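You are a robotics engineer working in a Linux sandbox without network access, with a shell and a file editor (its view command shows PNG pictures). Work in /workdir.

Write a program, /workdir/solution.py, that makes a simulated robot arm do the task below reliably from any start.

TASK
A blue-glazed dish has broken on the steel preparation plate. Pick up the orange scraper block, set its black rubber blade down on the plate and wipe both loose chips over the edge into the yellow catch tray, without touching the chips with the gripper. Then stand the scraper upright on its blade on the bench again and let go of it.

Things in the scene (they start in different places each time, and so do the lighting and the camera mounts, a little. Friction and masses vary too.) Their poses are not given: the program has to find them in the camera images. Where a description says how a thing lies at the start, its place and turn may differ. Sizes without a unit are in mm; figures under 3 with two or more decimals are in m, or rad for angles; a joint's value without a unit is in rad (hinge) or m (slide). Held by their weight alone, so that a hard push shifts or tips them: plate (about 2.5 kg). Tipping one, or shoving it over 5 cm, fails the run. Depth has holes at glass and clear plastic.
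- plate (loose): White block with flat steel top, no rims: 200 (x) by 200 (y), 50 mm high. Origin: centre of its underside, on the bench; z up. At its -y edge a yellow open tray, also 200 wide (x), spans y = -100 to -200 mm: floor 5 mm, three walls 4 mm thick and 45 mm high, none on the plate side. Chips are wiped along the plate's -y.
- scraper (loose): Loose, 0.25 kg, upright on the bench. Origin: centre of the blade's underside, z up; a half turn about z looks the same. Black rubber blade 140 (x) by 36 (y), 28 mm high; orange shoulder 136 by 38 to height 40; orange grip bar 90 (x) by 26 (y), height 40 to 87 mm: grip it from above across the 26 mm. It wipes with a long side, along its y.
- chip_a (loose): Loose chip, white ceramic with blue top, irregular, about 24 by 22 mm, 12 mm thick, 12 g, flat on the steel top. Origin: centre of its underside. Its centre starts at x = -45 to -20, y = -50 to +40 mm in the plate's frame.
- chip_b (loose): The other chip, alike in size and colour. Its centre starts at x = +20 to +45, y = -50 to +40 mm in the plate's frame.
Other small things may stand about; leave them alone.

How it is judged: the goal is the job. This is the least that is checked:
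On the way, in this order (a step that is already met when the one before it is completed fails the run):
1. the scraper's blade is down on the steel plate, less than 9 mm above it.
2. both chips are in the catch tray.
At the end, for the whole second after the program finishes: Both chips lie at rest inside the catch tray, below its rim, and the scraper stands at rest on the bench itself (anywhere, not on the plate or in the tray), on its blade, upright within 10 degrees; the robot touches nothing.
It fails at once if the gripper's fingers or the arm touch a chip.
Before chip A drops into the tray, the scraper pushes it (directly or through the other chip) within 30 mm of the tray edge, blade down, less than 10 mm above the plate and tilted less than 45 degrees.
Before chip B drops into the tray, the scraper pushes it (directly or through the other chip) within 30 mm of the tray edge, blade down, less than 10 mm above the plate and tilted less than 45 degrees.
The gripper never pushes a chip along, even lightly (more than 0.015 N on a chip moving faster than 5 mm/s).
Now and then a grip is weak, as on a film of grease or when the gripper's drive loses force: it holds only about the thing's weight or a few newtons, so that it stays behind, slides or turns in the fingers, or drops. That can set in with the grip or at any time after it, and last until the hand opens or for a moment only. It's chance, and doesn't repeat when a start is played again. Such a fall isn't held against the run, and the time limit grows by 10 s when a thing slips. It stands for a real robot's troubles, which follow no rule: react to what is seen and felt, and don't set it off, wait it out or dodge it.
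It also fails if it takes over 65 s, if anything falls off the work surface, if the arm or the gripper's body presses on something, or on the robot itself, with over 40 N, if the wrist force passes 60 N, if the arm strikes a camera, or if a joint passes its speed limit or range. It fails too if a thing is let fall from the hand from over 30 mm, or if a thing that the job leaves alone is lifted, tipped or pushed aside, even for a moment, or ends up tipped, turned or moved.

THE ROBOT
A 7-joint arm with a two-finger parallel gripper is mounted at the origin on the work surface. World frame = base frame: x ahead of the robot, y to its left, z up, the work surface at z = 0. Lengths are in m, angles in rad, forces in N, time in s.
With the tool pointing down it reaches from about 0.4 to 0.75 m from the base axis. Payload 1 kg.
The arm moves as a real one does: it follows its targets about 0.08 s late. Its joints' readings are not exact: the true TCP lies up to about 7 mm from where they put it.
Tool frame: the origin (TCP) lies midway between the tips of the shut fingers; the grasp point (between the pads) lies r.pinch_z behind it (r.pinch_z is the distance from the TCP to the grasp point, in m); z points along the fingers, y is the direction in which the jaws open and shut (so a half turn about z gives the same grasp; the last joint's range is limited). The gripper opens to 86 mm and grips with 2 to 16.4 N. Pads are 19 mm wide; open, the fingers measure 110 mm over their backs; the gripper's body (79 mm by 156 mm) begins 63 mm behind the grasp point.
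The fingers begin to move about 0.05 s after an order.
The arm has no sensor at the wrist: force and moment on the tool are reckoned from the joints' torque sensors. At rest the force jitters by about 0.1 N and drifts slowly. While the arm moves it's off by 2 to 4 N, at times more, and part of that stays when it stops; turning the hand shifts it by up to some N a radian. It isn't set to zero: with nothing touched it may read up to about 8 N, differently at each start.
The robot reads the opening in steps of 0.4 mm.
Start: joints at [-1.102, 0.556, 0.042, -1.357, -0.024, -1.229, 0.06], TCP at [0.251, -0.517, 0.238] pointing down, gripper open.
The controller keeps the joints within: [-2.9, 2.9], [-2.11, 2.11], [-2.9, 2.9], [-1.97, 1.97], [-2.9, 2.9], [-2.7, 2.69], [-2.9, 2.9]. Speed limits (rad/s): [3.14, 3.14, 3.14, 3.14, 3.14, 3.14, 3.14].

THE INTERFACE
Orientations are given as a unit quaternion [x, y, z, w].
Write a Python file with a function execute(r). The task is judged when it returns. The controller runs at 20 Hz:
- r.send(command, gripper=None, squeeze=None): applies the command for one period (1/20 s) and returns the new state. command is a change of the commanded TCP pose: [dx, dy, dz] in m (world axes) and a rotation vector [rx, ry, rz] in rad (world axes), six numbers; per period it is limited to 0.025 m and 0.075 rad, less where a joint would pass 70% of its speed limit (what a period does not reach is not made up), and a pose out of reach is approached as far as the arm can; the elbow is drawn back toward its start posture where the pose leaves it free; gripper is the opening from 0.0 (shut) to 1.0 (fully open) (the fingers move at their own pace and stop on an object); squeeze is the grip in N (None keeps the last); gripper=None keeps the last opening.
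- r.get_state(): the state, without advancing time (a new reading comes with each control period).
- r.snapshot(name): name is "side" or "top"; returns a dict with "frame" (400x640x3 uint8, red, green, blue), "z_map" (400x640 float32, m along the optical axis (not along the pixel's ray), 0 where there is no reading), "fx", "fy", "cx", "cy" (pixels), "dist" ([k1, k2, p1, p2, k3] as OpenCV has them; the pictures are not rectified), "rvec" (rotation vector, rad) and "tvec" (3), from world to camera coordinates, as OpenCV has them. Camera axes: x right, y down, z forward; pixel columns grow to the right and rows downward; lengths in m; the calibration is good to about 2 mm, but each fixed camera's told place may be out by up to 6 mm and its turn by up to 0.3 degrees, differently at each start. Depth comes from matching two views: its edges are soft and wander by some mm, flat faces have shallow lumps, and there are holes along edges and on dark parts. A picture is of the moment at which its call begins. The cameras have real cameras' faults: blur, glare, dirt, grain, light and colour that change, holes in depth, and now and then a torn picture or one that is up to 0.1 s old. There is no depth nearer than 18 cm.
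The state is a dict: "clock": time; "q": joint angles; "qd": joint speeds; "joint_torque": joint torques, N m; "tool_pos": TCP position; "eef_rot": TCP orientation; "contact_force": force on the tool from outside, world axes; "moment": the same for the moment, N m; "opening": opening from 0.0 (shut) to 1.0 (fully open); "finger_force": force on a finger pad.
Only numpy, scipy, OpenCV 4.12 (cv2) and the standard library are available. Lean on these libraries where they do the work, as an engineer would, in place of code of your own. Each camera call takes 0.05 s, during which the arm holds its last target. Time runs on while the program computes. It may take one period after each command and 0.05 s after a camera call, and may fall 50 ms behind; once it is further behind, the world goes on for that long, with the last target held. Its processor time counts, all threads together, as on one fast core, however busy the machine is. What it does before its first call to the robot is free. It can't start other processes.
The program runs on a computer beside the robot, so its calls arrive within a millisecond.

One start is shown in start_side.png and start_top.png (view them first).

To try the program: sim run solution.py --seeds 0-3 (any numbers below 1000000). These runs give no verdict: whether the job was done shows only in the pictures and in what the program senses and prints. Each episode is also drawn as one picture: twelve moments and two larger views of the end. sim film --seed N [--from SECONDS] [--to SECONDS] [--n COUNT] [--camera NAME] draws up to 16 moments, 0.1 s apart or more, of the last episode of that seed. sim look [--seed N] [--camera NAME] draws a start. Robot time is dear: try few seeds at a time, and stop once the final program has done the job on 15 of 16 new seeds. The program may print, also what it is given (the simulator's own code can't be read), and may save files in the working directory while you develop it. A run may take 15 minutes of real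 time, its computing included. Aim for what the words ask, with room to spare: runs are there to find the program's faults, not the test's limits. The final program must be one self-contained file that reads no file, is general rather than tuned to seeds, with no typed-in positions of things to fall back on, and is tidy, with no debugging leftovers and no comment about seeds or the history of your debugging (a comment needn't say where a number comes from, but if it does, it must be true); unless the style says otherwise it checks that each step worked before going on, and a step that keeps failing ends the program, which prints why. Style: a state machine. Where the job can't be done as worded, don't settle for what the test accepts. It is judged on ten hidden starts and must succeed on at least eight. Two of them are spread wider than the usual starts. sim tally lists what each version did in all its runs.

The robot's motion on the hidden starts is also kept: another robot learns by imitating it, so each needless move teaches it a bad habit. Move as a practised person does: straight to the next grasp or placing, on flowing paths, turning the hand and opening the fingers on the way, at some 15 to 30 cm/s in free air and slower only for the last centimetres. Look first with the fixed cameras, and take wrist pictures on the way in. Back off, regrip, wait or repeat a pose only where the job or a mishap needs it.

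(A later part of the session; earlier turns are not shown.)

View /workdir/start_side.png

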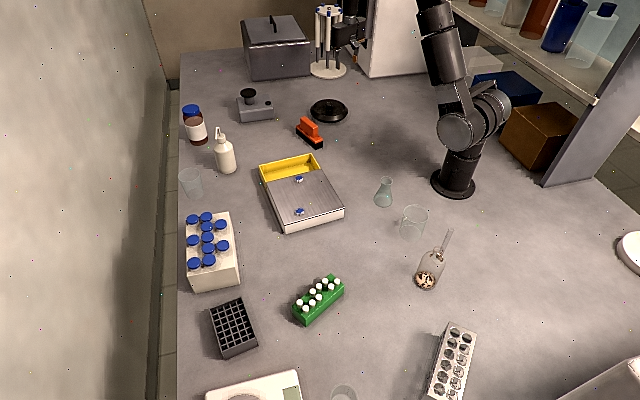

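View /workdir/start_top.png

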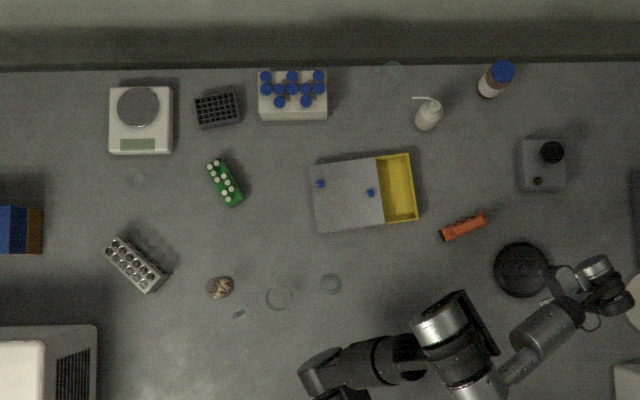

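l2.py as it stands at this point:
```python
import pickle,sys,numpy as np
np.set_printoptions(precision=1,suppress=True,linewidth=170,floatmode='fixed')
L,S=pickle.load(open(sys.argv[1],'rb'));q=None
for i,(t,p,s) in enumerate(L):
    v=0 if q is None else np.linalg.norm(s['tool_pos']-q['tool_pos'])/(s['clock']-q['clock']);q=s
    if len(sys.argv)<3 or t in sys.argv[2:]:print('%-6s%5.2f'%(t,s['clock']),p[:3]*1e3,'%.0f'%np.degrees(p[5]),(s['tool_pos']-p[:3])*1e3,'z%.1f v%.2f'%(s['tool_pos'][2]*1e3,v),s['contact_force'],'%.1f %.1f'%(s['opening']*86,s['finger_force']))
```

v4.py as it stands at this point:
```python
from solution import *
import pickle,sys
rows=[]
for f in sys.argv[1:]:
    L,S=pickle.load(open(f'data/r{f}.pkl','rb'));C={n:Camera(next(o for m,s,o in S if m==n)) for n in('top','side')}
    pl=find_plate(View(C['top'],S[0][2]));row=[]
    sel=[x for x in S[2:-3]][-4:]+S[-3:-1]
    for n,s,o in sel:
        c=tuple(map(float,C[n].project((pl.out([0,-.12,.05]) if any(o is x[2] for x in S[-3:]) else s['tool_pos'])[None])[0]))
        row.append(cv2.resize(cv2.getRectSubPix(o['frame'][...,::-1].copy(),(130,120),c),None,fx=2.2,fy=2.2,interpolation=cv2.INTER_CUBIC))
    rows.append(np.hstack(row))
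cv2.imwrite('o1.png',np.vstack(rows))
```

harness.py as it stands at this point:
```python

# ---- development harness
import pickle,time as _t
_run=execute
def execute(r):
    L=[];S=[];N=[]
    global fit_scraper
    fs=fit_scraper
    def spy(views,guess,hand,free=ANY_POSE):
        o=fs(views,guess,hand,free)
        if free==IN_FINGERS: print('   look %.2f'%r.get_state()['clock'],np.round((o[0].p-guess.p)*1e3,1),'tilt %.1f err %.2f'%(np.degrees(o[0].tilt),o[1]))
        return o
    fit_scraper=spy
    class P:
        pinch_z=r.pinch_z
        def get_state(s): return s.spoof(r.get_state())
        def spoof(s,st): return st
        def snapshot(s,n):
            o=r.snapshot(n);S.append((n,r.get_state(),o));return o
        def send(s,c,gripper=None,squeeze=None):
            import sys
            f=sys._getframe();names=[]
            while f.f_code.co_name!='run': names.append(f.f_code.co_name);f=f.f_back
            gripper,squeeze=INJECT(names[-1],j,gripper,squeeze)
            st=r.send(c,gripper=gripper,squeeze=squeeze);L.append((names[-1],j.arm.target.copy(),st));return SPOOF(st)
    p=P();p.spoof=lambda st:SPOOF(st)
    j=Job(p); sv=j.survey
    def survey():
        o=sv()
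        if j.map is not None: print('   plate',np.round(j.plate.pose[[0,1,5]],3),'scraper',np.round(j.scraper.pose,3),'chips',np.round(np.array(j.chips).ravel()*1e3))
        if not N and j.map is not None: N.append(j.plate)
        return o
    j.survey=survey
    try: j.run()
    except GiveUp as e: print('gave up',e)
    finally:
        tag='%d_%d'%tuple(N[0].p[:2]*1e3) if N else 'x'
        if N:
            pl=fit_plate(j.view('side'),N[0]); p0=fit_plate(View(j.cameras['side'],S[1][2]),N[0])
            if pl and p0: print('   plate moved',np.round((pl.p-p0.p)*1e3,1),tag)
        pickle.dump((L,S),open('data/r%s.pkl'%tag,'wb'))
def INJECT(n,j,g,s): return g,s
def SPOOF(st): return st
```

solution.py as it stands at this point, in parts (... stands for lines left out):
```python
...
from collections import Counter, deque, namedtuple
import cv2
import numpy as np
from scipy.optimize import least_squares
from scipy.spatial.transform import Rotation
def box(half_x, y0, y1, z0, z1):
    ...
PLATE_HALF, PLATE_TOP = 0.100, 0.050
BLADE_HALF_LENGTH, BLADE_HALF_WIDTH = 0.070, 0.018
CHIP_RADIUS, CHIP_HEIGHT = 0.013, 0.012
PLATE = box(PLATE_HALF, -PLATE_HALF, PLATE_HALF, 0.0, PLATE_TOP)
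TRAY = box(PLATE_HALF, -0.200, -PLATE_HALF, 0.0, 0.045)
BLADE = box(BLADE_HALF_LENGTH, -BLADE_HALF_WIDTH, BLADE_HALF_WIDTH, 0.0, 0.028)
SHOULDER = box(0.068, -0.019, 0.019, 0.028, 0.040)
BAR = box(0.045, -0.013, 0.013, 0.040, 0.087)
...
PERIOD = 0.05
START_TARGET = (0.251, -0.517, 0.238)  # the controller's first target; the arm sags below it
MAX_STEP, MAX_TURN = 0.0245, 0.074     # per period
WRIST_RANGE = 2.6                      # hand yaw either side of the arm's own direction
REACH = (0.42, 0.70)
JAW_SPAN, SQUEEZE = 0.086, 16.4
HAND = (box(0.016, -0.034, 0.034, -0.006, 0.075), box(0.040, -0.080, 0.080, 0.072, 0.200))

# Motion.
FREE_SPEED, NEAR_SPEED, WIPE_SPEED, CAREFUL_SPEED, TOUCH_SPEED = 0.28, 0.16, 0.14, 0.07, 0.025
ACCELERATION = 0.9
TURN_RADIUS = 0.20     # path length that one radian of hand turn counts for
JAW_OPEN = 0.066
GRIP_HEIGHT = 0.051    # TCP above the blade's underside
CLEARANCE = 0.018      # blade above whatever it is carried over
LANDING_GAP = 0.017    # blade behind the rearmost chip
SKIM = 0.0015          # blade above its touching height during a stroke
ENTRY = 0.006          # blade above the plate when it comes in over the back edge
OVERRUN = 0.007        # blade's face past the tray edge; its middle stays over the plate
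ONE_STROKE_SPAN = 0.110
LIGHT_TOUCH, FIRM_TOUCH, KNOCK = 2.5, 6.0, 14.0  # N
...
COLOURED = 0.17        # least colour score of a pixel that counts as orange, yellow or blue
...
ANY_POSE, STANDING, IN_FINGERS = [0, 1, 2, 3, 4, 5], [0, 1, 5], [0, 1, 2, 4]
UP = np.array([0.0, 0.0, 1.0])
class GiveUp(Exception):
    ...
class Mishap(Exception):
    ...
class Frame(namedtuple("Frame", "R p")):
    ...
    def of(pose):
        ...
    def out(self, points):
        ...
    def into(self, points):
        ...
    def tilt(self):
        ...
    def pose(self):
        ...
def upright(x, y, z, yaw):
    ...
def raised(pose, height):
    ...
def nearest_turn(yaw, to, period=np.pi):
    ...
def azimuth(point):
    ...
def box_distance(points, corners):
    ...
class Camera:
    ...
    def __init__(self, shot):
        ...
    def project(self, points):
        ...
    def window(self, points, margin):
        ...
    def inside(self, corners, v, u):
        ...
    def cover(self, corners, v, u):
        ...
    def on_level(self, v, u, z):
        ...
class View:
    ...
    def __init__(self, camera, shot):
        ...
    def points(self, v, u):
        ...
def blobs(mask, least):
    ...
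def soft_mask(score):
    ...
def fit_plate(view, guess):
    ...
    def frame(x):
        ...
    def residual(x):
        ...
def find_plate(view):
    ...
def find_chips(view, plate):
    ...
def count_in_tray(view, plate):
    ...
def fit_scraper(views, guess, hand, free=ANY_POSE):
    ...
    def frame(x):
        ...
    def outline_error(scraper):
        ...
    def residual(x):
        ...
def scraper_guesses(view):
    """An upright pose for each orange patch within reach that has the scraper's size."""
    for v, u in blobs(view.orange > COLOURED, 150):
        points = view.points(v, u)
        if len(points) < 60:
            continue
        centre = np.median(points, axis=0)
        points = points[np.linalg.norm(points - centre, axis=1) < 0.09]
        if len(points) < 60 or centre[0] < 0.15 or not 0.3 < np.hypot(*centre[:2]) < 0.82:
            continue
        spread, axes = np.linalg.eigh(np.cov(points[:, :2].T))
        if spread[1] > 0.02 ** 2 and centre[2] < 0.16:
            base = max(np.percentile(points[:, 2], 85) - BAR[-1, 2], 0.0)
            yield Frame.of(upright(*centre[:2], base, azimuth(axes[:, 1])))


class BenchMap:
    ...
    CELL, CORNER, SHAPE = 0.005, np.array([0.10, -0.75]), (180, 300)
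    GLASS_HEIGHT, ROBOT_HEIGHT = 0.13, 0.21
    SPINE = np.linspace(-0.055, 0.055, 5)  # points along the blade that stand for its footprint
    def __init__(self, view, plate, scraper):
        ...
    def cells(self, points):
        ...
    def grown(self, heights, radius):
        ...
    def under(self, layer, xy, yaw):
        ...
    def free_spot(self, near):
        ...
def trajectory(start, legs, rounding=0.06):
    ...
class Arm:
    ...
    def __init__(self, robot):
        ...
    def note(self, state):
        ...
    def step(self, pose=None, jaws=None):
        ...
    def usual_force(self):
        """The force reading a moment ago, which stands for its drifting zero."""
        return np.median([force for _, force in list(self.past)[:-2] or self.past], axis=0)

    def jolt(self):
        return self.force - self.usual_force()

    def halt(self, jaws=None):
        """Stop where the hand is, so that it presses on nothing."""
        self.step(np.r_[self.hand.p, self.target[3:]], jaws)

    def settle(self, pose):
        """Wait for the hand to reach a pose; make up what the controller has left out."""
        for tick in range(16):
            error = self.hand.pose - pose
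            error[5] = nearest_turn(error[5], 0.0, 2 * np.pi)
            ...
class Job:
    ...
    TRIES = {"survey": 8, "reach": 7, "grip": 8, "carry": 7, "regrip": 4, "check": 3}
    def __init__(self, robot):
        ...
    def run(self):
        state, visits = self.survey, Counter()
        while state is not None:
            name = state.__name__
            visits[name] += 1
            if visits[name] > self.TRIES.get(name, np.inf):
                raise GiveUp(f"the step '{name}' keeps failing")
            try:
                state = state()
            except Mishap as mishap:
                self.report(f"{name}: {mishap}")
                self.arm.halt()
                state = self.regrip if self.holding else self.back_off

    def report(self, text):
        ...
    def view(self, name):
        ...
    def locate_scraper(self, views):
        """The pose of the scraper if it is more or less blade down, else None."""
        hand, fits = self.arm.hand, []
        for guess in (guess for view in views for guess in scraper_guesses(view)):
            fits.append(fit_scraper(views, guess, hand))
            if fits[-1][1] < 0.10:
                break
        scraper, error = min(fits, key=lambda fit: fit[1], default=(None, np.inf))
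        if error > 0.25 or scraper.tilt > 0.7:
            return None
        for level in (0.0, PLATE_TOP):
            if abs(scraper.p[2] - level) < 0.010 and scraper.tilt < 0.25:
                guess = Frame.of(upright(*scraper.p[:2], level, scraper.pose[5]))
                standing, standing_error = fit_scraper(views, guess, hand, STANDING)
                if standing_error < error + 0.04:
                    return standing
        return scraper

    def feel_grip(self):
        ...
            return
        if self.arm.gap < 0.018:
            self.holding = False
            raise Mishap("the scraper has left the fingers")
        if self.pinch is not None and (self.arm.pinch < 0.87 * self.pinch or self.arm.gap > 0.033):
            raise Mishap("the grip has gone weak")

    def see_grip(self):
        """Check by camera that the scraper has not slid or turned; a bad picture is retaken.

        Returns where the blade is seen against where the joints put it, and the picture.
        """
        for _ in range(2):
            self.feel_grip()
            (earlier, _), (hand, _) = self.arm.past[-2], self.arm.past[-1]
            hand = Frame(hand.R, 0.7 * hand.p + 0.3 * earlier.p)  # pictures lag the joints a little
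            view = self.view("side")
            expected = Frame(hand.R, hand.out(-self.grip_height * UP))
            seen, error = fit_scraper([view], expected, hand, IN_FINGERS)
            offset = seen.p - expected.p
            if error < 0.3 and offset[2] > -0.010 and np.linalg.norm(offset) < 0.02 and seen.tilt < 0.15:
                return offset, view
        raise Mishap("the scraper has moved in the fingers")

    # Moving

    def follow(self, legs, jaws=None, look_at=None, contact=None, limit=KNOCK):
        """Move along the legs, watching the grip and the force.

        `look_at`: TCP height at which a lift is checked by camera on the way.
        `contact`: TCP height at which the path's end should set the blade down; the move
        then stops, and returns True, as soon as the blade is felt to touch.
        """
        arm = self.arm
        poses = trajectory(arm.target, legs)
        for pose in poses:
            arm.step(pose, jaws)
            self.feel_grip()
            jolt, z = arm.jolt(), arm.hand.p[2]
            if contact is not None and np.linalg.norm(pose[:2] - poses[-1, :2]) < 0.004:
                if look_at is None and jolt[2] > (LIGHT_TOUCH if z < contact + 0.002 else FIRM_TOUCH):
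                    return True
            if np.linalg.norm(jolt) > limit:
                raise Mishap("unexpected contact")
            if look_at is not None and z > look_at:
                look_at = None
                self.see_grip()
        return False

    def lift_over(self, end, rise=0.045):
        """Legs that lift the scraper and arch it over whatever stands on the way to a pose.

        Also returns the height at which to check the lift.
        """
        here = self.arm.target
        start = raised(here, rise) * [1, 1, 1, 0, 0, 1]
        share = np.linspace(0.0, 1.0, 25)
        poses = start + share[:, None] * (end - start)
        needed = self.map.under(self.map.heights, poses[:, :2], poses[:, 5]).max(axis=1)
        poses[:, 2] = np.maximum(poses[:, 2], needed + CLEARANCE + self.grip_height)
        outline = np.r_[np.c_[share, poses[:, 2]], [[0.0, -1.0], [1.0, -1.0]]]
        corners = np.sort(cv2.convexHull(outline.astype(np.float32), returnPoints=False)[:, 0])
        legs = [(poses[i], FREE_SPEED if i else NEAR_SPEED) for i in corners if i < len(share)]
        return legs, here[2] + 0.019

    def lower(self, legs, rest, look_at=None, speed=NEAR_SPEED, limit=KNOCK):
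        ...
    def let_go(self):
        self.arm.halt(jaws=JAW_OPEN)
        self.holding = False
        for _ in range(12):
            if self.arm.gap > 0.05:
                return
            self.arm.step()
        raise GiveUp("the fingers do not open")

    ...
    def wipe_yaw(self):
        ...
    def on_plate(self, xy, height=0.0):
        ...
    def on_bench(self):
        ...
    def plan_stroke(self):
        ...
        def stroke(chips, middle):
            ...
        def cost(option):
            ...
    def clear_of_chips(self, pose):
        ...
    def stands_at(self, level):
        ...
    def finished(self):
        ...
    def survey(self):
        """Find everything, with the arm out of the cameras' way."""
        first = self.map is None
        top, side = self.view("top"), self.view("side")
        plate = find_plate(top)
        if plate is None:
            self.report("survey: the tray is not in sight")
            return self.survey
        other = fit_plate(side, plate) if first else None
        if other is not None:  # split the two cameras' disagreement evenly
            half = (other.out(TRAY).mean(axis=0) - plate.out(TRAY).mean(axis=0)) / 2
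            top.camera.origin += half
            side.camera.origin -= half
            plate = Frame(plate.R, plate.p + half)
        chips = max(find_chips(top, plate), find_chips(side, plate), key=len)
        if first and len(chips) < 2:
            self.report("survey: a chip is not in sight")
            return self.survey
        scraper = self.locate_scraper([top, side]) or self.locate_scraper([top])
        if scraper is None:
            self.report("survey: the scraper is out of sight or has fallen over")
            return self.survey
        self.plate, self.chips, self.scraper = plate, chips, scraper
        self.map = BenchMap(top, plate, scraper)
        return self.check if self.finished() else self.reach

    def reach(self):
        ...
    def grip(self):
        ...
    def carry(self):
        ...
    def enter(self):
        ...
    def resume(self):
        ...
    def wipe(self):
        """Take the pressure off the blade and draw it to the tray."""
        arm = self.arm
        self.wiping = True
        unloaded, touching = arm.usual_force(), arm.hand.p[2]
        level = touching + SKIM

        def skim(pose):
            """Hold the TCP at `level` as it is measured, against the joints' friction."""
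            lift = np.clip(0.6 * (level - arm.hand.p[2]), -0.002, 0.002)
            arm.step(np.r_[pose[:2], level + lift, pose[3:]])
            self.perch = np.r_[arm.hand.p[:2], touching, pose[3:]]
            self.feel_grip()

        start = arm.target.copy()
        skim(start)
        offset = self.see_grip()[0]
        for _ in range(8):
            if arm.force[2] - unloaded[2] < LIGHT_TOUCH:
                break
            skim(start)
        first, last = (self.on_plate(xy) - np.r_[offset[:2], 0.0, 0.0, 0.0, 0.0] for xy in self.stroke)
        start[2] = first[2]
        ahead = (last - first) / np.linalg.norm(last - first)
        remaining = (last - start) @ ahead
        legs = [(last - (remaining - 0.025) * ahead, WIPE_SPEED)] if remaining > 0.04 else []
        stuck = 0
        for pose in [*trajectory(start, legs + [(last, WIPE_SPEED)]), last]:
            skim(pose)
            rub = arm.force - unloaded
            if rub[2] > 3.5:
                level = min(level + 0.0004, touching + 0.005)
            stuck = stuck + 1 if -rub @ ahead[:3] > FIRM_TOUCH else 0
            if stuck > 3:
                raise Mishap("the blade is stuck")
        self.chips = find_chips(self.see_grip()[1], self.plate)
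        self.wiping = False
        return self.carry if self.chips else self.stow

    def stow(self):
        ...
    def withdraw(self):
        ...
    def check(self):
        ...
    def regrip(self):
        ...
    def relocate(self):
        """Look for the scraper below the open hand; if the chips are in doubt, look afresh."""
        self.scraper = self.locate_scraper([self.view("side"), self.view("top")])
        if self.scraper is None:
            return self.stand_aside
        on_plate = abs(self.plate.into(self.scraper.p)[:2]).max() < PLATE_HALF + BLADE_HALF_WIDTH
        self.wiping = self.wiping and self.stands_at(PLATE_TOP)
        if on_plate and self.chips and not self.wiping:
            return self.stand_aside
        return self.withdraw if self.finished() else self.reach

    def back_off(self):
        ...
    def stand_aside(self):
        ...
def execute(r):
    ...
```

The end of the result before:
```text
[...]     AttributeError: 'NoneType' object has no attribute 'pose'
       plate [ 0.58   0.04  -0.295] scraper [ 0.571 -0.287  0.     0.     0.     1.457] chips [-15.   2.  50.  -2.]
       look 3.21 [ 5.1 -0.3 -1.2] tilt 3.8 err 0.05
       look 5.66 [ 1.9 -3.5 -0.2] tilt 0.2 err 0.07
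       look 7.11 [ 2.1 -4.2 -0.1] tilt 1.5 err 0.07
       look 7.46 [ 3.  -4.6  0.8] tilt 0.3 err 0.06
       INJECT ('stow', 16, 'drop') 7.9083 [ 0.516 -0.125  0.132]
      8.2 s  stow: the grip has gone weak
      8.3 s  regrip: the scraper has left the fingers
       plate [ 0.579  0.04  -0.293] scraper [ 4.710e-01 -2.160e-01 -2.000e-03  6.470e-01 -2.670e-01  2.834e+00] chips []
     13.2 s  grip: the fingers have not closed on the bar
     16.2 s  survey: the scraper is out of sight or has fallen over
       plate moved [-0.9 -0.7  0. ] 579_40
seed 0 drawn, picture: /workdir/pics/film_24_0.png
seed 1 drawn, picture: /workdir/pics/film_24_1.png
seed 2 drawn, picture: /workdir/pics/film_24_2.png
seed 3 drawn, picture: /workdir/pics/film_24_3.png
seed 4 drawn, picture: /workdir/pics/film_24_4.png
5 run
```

```bash
cd /workdir; wc -l solution.py; sim film --seed 3 --from 3.4 --to 4.9 --n 12; sim film --seed 4 --from 7.8 --to 9 --n 12;  python3 l2.py data/r615_-43.pkl | sed -n 62,84p; python3 l2.py data/r627_21.pkl | awk '$2>10.6 && $2<12 || $2>20.8 && $2<21.8'
```

View /workdir/pics/film_24_3.png

View /workdir/pics/film_24_4.png

```text
923 solution.py
picture: /workdir/pics/part_0_3.png
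picture: /workdir/pics/part_1_4.png
carry  3.36 [ 499.5 -241.5  120.4] -71 [ -2.8 -15.0  -0.2] z120.2 v0.23 [ 1.5 -1.1 -1.9] 26.2 16.3
carry  3.41 [ 503.2 -231.2  122.5] -69 [ -2.8 -14.9  -0.1] z122.4 v0.22 [ 0.4 -1.3 -1.6] 26.2 16.3
carry  3.46 [ 506.9 -220.9  124.3] -67 [ -2.9 -15.1   0.3] z124.6 v0.22 [ 0.6 -0.6 -1.6] 26.2 16.3
carry  3.51 [ 510.6 -210.6  125.9] -64 [ -2.9 -15.3   0.8] z126.7 v0.22 [ 0.9 -1.1 -2.0] 26.2 16.3
carry  3.56 [ 514.3 -200.3  127.2] -62 [ -2.9 -15.4   1.2] z128.4 v0.22 [ 0.1  0.5 -2.1] 26.2 16.3
carry  3.61 [ 518.1 -190.0  128.3] -59 [ -2.4 -15.6   2.1] z130.4 v0.22 [ 0.1 -0.0  0.2] 28.0 0.0
carry  3.66 [ 521.8 -179.7  129.1] -57 [ -1.7 -16.0   3.2] z132.3 v0.22 [-0.2 -0.9  0.9] 28.7 0.0
carry  3.71 [ 525.5 -169.3  129.7] -54 [ -1.7 -16.0   3.7] z133.3 v0.22 [-0.6  0.1  1.2] 28.7 0.0
carry  3.76 [ 529.3 -159.0  130.0] -52 [ -1.9 -15.8   3.9] z133.8 v0.22 [0.7 0.3 0.8] 29.1 0.0
carry  3.81 [ 533.0 -148.6  130.0] -49 [ -1.9 -15.8   4.2] z134.2 v0.22 [0.1 0.5 1.4] 29.1 0.0
halt   3.86 [ 531.1 -164.4  134.2] -49 [ 3.7 10.6  0.2] z134.4 v0.22 [0.2 0.4 0.2] 25.1 0.0
regrip 3.91 [ 531.1 -164.4  135.3] -49 [ 4.5 17.3 -0.4] z134.9 v0.14 [1.3 6.9 0.6] 17.6 0.0
halt   3.96 [ 535.6 -147.1  134.9] -49 [-1.9 -9.7  1.6] z136.5 v0.20 [0.9 1.4 1.5] 9.3 0.0
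back_off 4.01 [ 533.7 -156.8  136.5] -49 [-2.7 -7.9  1.2] z137.7 v0.17 [-0.5 -8.2  1.5] 3.2 0.0
back_off 4.06 [ 533.7 -156.8  136.5] -49 [-0.8  2.3  1.1] z137.6 v0.21 [-1.3  1.0  2.0] 7.2 0.0
back_off 4.11 [ 533.7 -156.8  136.5] -49 [3.7 9.2 1.6] z138.1 v0.16 [2.2 4.3 2.0] 14.4 0.0
back_off 4.16 [ 533.7 -156.8  136.5] -49 [1.8 3.4 2.5] z139.0 v0.12 [0.9 0.9 1.6] 23.0 0.0
back_off 4.21 [ 533.7 -156.8  136.5] -49 [-0.5 -4.3  3.0] z139.4 v0.16 [-0.4 -2.2  1.9] 31.9 0.0
back_off 4.26 [ 533.7 -156.8  136.5] -49 [-1.0 -3.8  3.0] z139.5 v0.01 [-0.4 -0.7  1.3] 40.9 0.0
back_off 4.31 [ 533.7 -156.8  136.5] -49 [0.9 0.4 3.4] z139.9 v0.09 [-0.2  0.7  1.0] 50.2 0.0
back_off 4.36 [ 533.7 -156.8  137.6] -49 [1.9 1.8 2.4] z140.0 v0.03 [-0.4  0.0  1.0] 59.2 0.0
back_off 4.41 [ 533.7 -156.8  141.0] -49 [ 0.7  0.2 -0.6] z140.4 v0.04 [-1.2 -0.4  0.7] 63.5 0.0
back_off 4.46 [ 533.7 -156.8  146.6] -49 [-0.8 -1.5 -5.1] z141.5 v0.05 [-1.7 -1.1  1.3] 65.3 0.0
reach 10.62 [601.5  75.3 104.2] 19 [1.7 2.3 7.9] z112.0 v0.14 [ 2.6  4.0 -0.4] 66.0 0.0
reach 10.68 [601.5  75.3 101.5] 19 [1.3 1.8 4.4] z105.9 v0.12 [ 1.5  4.3 -0.0] 66.0 0.0
reach 10.72 [601.5  75.3 101.0] 19 [0.1 1.2 0.6] z101.6 v0.09 [ 2.0  3.9 -0.3] 66.0 0.0
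grip  10.78 [601.5  75.3 101.0] 19 [-0.2  0.8 -0.7] z100.3 v0.03 [1.6 3.9 0.2] 66.0 0.0
grip  10.82 [601.5  75.3 101.0] 19 [0.5 0.7 0.1] z101.1 v0.02 [2.1 4.9 0.9] 62.1 0.0
grip  10.88 [601.5  75.3 101.0] 19 [1.4 0.4 0.7] z101.7 v0.02 [3.1 5.0 1.4] 54.6 0.0
grip  10.93 [601.5  75.3 101.0] 19 [ 0.6  0.2 -0.0] z101.0 v0.02 [ 1.8  4.6 -0.2] 46.3 0.0
grip  10.97 [601.5  75.3 101.0] 19 [ 0.2  0.0 -0.4] z100.6 v0.01 [2.0 4.9 0.1] 37.3 0.0
grip  11.03 [601.5  75.3 101.0] 19 [0.3 0.2 0.1] z101.1 v0.01 [1.7 7.0 0.0] 28.4 0.0
grip  11.07 [601.5  75.3 101.0] 19 [0.5 0.4 0.1] z101.1 v0.01 [2.0 5.6 0.3] 26.2 16.2
grip  11.12 [601.5  75.3 101.0] 19 [0.5 0.3 0.1] z101.1 v0.00 [ 2.6  5.7 -0.7] 26.2 16.2
carry 11.18 [601.5  75.3 102.1] 19 [ 0.6  0.3 -1.0] z101.1 v0.00 [2.0 5.8 1.4] 26.2 16.2
carry 11.22 [601.5  75.3 105.5] 19 [ 0.5  0.3 -4.4] z101.1 v0.00 [ 2.3  5.0 -0.4] 26.2 16.2
carry 11.28 [601.5  75.3 111.1] 19 [-0.0  0.1 -9.9] z101.2 v0.01 [ 4.4  5.0 -3.2] 26.2 16.2
carry 11.32 [601.5  75.3 118.8] 19 [ -5.2  -1.0 -16.2] z102.6 v0.11 [ 1.7  5.4 -4.6] 26.2 16.2
carry 11.38 [601.5  75.3 126.8] 19 [ -9.1  -2.0 -18.8] z108.0 v0.13 [-0.1  4.8 -5.2] 26.2 16.2
carry 11.43 [601.5  75.3 134.6] 19 [ -6.3  -1.8 -16.9] z117.7 v0.20 [ 1.3  3.7 -3.8] 26.2 16.2
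carry 11.47 [601.4  75.3 140.5] 19 [ -2.7  -1.4 -12.1] z128.5 v0.23 [ 3.6  3.9 -1.7] 26.2 16.2
halt  11.62 [600.7  73.5 141.0] 19 [ 0.3  0.1 -0.3] z140.7 v0.08 [ 2.6  4.7 -2.6] 26.2 16.2
wipe  20.85 [634.2 -67.7 102.3] 18 [-1.0  0.4 -0.3] z102.0 v0.12 [ 1.5  4.2 -4.2] 26.2 16.4
wipe  20.90 [634.3 -67.9 102.9] 18 [-1.0 -3.4 -1.2] z101.6 v0.08 [ 1.9  2.7 -4.1] 26.2 16.3
wipe  20.95 [634.3 -67.9 103.1] 18 [-1.1 -4.1 -0.9] z102.2 v0.02 [ 0.9  3.6 -3.2] 26.2 16.4
stow  21.05 [634.3 -67.9 104.2] 18 [ 0.5  0.7 -1.6] z102.6 v0.05 [ 1.9  4.7 -2.5] 26.2 16.4
stow  21.10 [634.3 -67.9 107.6] 18 [-0.3  1.2 -5.4] z102.1 v0.02 [ 2.1  4.2 -3.2] 26.2 16.4
stow  21.15 [634.3 -67.9 113.2] 18 [ -2.0  -0.5 -10.5] z102.7 v0.05 [ 2.0  3.4 -4.7] 26.2 16.4
stow  21.20 [634.3 -67.9 120.9] 18 [ -3.3  -1.7 -15.4] z105.4 v0.06 [ 3.1  3.8 -5.9] 26.2 16.4
stow  21.25 [634.0 -68.0 128.4] 18 [ -3.6  -1.3 -16.2] z112.2 v0.14 [ 0.1  4.3 -5.5] 26.2 16.4
stow  21.30 [631.4 -69.0 134.3] 18 [  0.9   1.1 -12.2] z122.1 v0.20 [ 1.3  6.0 -2.0] 26.2 16.4
halt  21.45 [634.2 -68.5 138.3] 18 [-0.1 -1.0  0.4] z138.7 v0.11 [ 2.4  4.5 -1.2] 26.2 16.4
```

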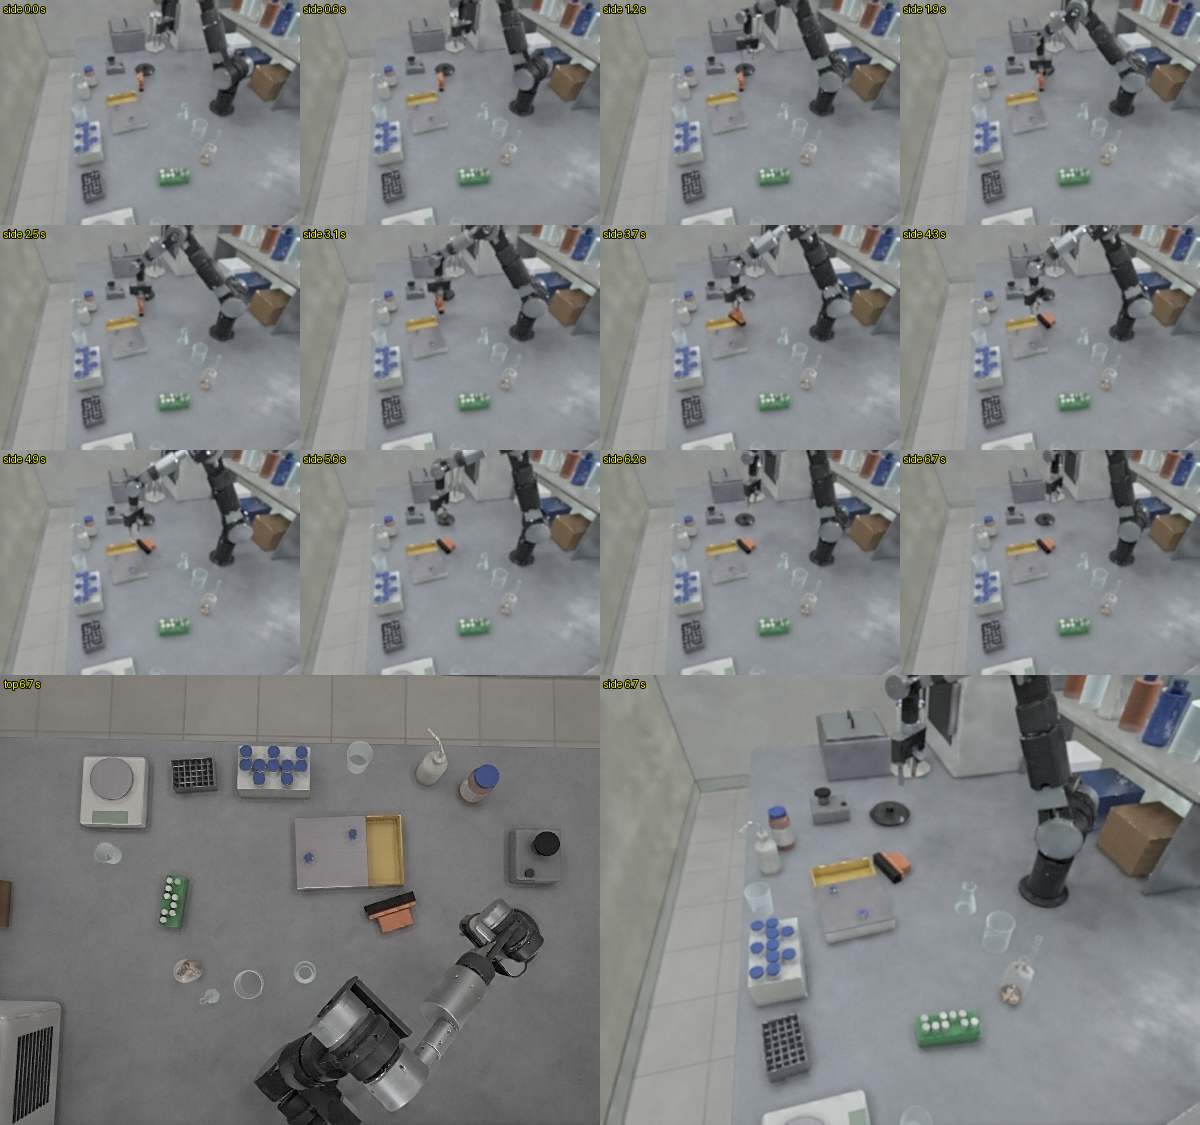

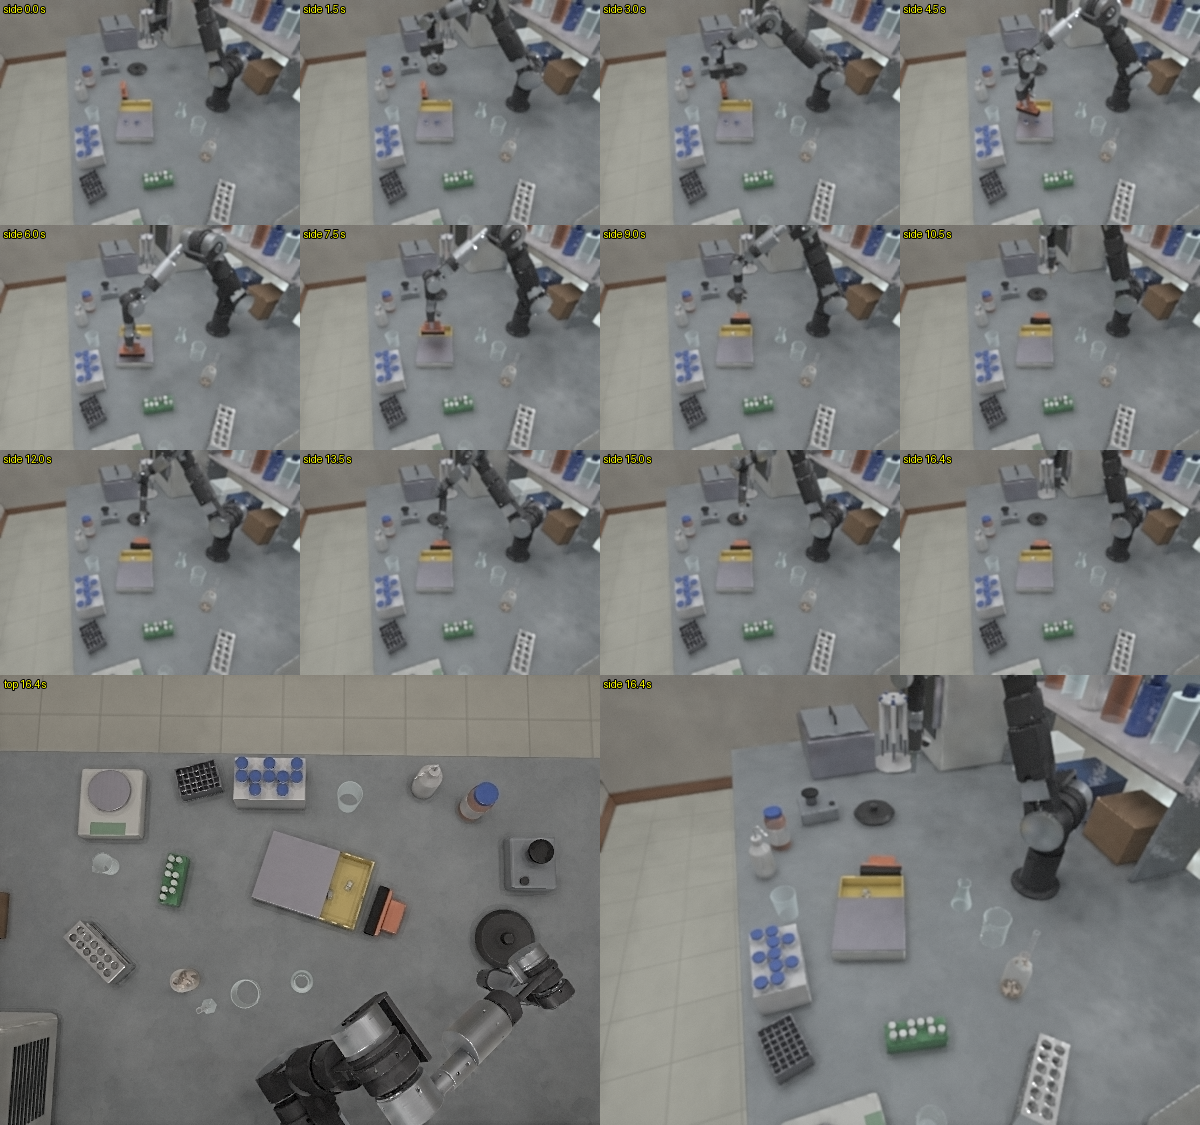

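```bash
cd /workdir; cat ed0.py - > ed.py <<'E'
a=s.index("    def see_grip");b=s.index("    # Moving")
s=s[:a]+'''    def see_grip(self):
        """Check by camera that the scraper has not slid or turned.

        Returns where the blade is seen against where the joints put it, and the picture.
        """
        for attempt in range(3):
            for _ in range(2 if attempt else 0):  # in doubt, look again with the hand at rest
                self.arm.step()
            self.feel_grip()
            hand = self.arm.past[-2][0]  # pictures lag the joints
            view = self.view("side")
            expected = Frame(hand.R, hand.out(-self.grip_height * UP))
            seen, error = fit_scraper([view], expected, hand, IN_FINGERS)
            offset = seen.p - expected.p
            if error < 0.3:
                if offset[2] > -0.010 and np.linalg.norm(offset) < 0.025 and seen.tilt < 0.15:
                    return offset, view
                if attempt:
                    break
        raise Mishap("the scraper has moved in the fingers")

'''+s[b:]
rep("here[2] + 0.019","here[2] + 0.025")
rep('''    def halt(self, jaws=None):
        """Stop where the hand is, so that it presses on nothing."""
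        self.step(np.r_[self.hand.p, self.target[3:]], jaws)
''','''    def yield_to_contact(self):
        """Take the target back to where the hand is, so that it presses on nothing."""
        self.step(np.r_[self.hand.p, self.target[3:]])
''')
rep('''                self.arm.halt()
                state =''','''                state =''')
rep('''                raise Mishap("unexpected contact")''','''                arm.yield_to_contact()
                raise Mishap("unexpected contact")''')
rep('''                raise Mishap("the blade is stuck")''','''                arm.yield_to_contact()
                raise Mishap("the blade is stuck")''')
rep('''        self.arm.halt(jaws=JAW_OPEN)
        self.holding = False
        for _ in range(12):
            if self.arm.gap > 0.05:
                return
            self.arm.step()
''','''        arm, self.holding = self.arm, False
        unloaded = raised(arm.target, max(arm.hand.p[2] - arm.target[2], 0.0))
        for _ in range(12):
            arm.step(unloaded, JAW_OPEN)
            if arm.gap > 0.05:
                return
''')
rep('''        """The pose of the scraper if it is more or less blade down, else None."""
        hand, fits = self.arm.hand, []
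        for guess in (guess for view in views for guess in scraper_guesses(view)):
            fits.append(fit_scraper(views, guess, hand))
            if fits[-1][1] < 0.10:
                break
''','''        """The pose of the scraper, standing or not; None if it is not seen."""
        hand, fits = self.arm.hand, []
        for guess in (guess for view in views for guess in scraper_guesses(view)):
            fits.append(fit_scraper(views, guess, hand))
            if fits[-1][1] < 0.12 and fits[-1][0].tilt < 0.2:
                break
''')
rep("if error > 0.25 or scraper.tilt > 0.7:","if error > 0.25:")
rep('"""An upright pose for each orange patch within reach that has the scraper\'s size."""','"""Poses to try, upright and on either side, for each orange patch of the scraper\'s size."""')
rep('''            base = max(np.percentile(points[:, 2], 85) - BAR[-1, 2], 0.0)
            yield Frame.of(upright(*centre[:2], base, azimuth(axes[:, 1])))
''','''            top = np.percentile(points[:, 2], 85)
            standing = Frame.of(upright(*centre[:2], max(top - BAR[-1, 2], 0.0), azimuth(axes[:, 1])))
            yield standing
            for roll in (np.pi / 2, -np.pi / 2):
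                R = standing.R @ Rotation.from_euler("x", roll).as_matrix()
                yield Frame(R, np.r_[centre[:2], top - BLADE_HALF_WIDTH] - 0.055 * R[:, 2])
''')
rep('''            self.report("survey: the scraper is out of sight or has fallen over")
            return self.survey
''','''            self.report("survey: the scraper is not in sight")
            return self.survey
        if scraper.tilt > GRIPPABLE_TILT:
            self.report("survey: the scraper has fallen over; the jaws cannot span it as it lies")
            return self.survey
''')
rep('''CLEARANCE = 0.018 ''','''GRIPPABLE_TILT = 0.7   # of a scraper that has dropped and leans on something
CLEARANCE = 0.018 ''')
rep('''        if self.scraper is None:
            return self.stand_aside
''','''        if self.scraper is None or self.scraper.tilt > 0.2:
            return self.stand_aside
''')
rep('''        if on_plate and self.chips and not self.wiping:
''','''        as_placed = (self.perch is not None and self.stands_at(PLATE_TOP)
                     and np.linalg.norm(self.scraper.p[:2] - self.perch[:2]) < 0.025)
        if on_plate and self.chips and not (self.wiping or as_placed):
''')
rep('''        self.wiping = True
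        unloaded, touching = arm.usual_force(), arm.hand.p[2]
''','''        unloaded, touching = arm.usual_force(), arm.hand.p[2]
        if touching > self.perch[2] + 0.007:
            self.perch = raised(self.perch, 0.003)
            raise Mishap("the blade has landed too high")
        self.wiping = True
''')
s=s.replace("            self.perch = raised(self.perch, 0.003)\n","")
save()
E
python3 ed.py; sed -i "s/if j.map is not None: print('   plate'/if j.map is not None and j.scraper is not None: print('   plate'/" harness.py
cat > t4.py <<'E'
from solution import *
import pickle,time
np.set_printoptions(precision=2,suppress=True)
for f in('615_-43','579_40'):
    L,S=pickle.load(open(f'data/r{f}.pkl','rb'))
    class R:
        def get_state(s):return S[-2][1]
        def snapshot(s,n):return [o for m,_,o in S if m==n][-1]
    j=Job(R());V=[j.view('top'),j.view('side')];t=time.time();s=j.locate_scraper(V);print(s.pose,s.tilt,time.time()-t)
E
python3 t4.py; cat solution.py harness.py > dev.py; sim run dev.py --seeds 10-17
```

```text
[ 0.49 -0.21  0.01  0.43 -1.32  1.87] 1.3840889620049786 0.413149356842041
[ 0.48 -0.17  0.04  1.75 -0.59  2.85] 1.847596437688161 0.3623833656311035
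seed 10: ran (12.81 s, 0.11 s of it while the program computed)
  peaks (forces smoothed over 0.04 s; joint_speed as a share of its limit): {'wrist_N': 6.71, 'joint_speed': 0.32}
  printed:
       plate [ 0.616 -0.008 -0.247] scraper [ 0.522 -0.353  0.     0.     0.     1.213] chips [-50. -61. -11.  49.]
      2.7 s  carry: the grip has gone weak
       look 4.21 [ 7.4 -5.7  7.4] tilt 0.7 err 0.03
       look 6.96 [ 4.2 -5.1 -0.6] tilt 0.1 err 0.05
       look 8.76 [ 3.3 -5.5 -3.7] tilt 0.6 err 0.02
       look 9.16 [ 6.3 -4.   6.2] tilt 0.6 err 0.02
     11.5 s  done: plate clear, 1 of 2 chips seen in the tray, scraper upright on the bench
       plate moved [-0.3 -0.5  0. ] 615_-8
seed 11: ran (12.12 s, 0.12 s of it while the program computed)
  peaks (forces smoothed over 0.04 s; joint_speed as a share of its limit): {'wrist_N': 8.55, 'joint_speed': 0.4}
  printed:
       plate [ 0.522  0.084 -0.331] scraper [0.353 0.33  0.    0.    0.    2.71 ] chips [  1.  -3.  63. -73.]
       look 4.92 [4.2 3.5 6.1] tilt 1.1 err 0.03
       look 6.72 [ 0.6 -0.9 -1.5] tilt 0.2 err 0.03
       look 8.07 [ 2.1 -1.6 -0. ] tilt 1.0 err 0.03
       look 8.47 [ 2.7 -2.   7.9] tilt 0.1 err 0.02
     10.8 s  done: plate clear, 2 of 2 chips seen in the tray, scraper upright on the bench
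       plate moved [-2.1  0.2  0. ] 521_84
seed 12: ran (12.38 s, 0.13 s of it while the program computed)
  peaks (forces smoothed over 0.04 s; joint_speed as a share of its limit): {'wrist_N': 4.86, 'joint_speed': 0.16}
  printed:
       plate [ 0.614  0.153 -0.226] scraper [ 0.617 -0.322  0.     0.     0.     3.094] chips [ -9.  64. -42. -40.]
       look 3.43 [ 1.8 -1.8 -4.7] tilt 1.0 err 0.03
       look 5.88 [0.6 1.7 1. ] tilt 0.4 err 0.03
       look 6.78 [ 1.9  1.  -0.7] tilt 0.2 err 0.03
       look 8.38 [ 2.8 -1.2  0.1] tilt 0.4 err 0.02
       look 8.78 [ 5.  -0.5  7.7] tilt 0.2 err 0.03
     11.0 s  done: plate clear, 2 of 2 chips seen in the tray, scraper upright on the bench
       plate moved [ 0.3 -0.6  0. ] 613_153
seed 13: ran (12.21 s, 0.11 s of it while the program computed)
  peaks (forces smoothed over 0.04 s; joint_speed as a share of its limit): {'wrist_N': 5.08, 'joint_speed': 0.17}
  printed:
       plate [ 0.56   0.027 -0.168] scraper [ 0.627 -0.261  0.     0.     0.     2.986] chips [-37. -23.  23.  27.]
      3.2 s  carry: the grip has gone weak
       look 4.71 [ 2.2 -5.7 11.5] tilt 0.8 err 0.03
       look 6.76 [0.8 1.4 1.7] tilt 0.4 err 0.03
       look 8.21 [0.2 0.8 0.8] tilt 0.3 err 0.03
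       look 8.61 [ 2.4 -4.4  7.6] tilt 0.2 err 0.04
     10.9 s  done: plate clear, 2 of 2 chips seen in the tray, scraper upright on the bench
       plate moved [ 2.7 -1.8  0. ] 559_27
seed 14: ran (13.6 s, 0.1 s of it while the program computed)
  peaks (forces smoothed over 0.04 s; joint_speed as a share of its limit): {'wrist_N': 9.41, 'joint_speed': 0.29}
  printed:
       plate [ 0.52  -0.073  0.255] scraper [ 0.576  0.425  0.     0.     0.    -2.901] chips [-35. -37.  35.  13.]
       look 5.40 [7.7 4.3 7.2] tilt 3.5 err 0.02
       look 7.70 [ 2.8  0.5 -3.9] tilt 0.6 err 0.03
       look 9.30 [ 2.5 -0.2 -2.6] tilt 0.7 err 0.02
       look 9.70 [ 4.5 -1.8  3.8] tilt 0.4 err 0.03
     12.2 s  done: plate clear, 2 of 2 chips seen in the tray, scraper upright on the bench
       plate moved [ 2.6 -0.7  0. ] 519_-73
seed 15: ran (12.95 s, 0.1 s of it while the program computed)
  peaks (forces smoothed over 0.04 s; joint_speed as a share of its limit): {'wrist_N': 6.47, 'joint_speed': 0.24}
  printed:
       plate [ 0.592  0.04  -0.318] scraper [0.411 0.401 0.    0.    0.    2.671] chips [-83. -32.   6.  34.]
       look 5.15 [5.5 5.5 8.6] tilt 0.7 err 0.02
       look 7.00 [ 0.4 -0.8 -2.3] tilt 0.9 err 0.03
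       look 8.90 [-1.4  1.1 -1.9] tilt 1.1 err 0.04
       look 9.30 [0.1 0.7 5.9] tilt 0.4 err 0.05
     11.6 s  done: plate clear, 2 of 2 chips seen in the tray, scraper upright on the bench
       plate moved [ 1.6 -2.7  0. ] 592_40
seed 16: ran (12.3 s, 0.15 s of it while the program computed)
  peaks (forces smoothed over 0.04 s; joint_speed as a share of its limit): {'wrist_N': 7.89, 'joint_speed': 0.23}
  printed:
       plate [ 0.622  0.035 -0.105] scraper [ 0.426 -0.443  0.     0.     0.    -2.954] chips [-13. -32.  20.  74.]
       look 2.95 [ 2.1 -4.1 -3.6] tilt 1.0 err 0.03
       look 5.55 [10.6 -5.8 -5.8] tilt 2.8 err 0.04
       look 6.60 [ 5.8 -3.4 -0.8] tilt 1.1 err 0.04
       look 8.25 [ 5.5 -5.7 -2.3] tilt 0.2 err 0.03
       look 8.65 [ 4.1 -5.1 -5.5] tilt 0.6 err 0.03
     10.9 s  done: plate clear, 2 of 2 chips seen in the tray, scraper upright on the bench
       plate moved [-0.6 -0.   0. ] 621_34
seed 17: ran (13.93 s, 0.18 s of it while the program computed)
  peaks (forces smoothed over 0.04 s; joint_speed as a share of its limit): {'wrist_N': 7.37, 'joint_speed': 0.32}
  printed:
       plate [ 0.598  0.055 -0.091] scraper [0.397 0.323 0.    0.    0.    0.905] chips [-31. -33.  27. -37.]
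      4.9 s  carry: the grip has gone weak
       look 6.58 [ 1.7 -0.4  2. ] tilt 0.8 err 0.02
       look 8.68 [-0.7  0.2 -0.6] tilt 0.8 err 0.04
       look 9.88 [-0.8 -2.2  1.1] tilt 0.6 err 0.04
       look 10.28 [2.  0.7 8.2] tilt 0.1 err 0.03
     12.6 s  done: plate clear, 2 of 2 chips seen in the tray, scraper upright on the bench
       plate moved [ 0.7 -0.8  0. ] 597_54
seed 10 drawn, picture: /workdir/pics/film_32_10.png
seed 11 drawn, picture: /workdir/pics/film_32_11.png
seed 12 drawn, picture: /workdir/pics/film_32_12.png
seed 13 drawn, picture: /workdir/pics/film_32_13.png
seed 14 drawn, picture: /workdir/pics/film_32_14.png
seed 15 drawn, picture: /workdir/pics/film_32_15.png
seed 16 drawn, picture: /workdir/pics/film_32_16.png
seed 17 drawn, picture: /workdir/pics/film_32_17.png
8 run
```

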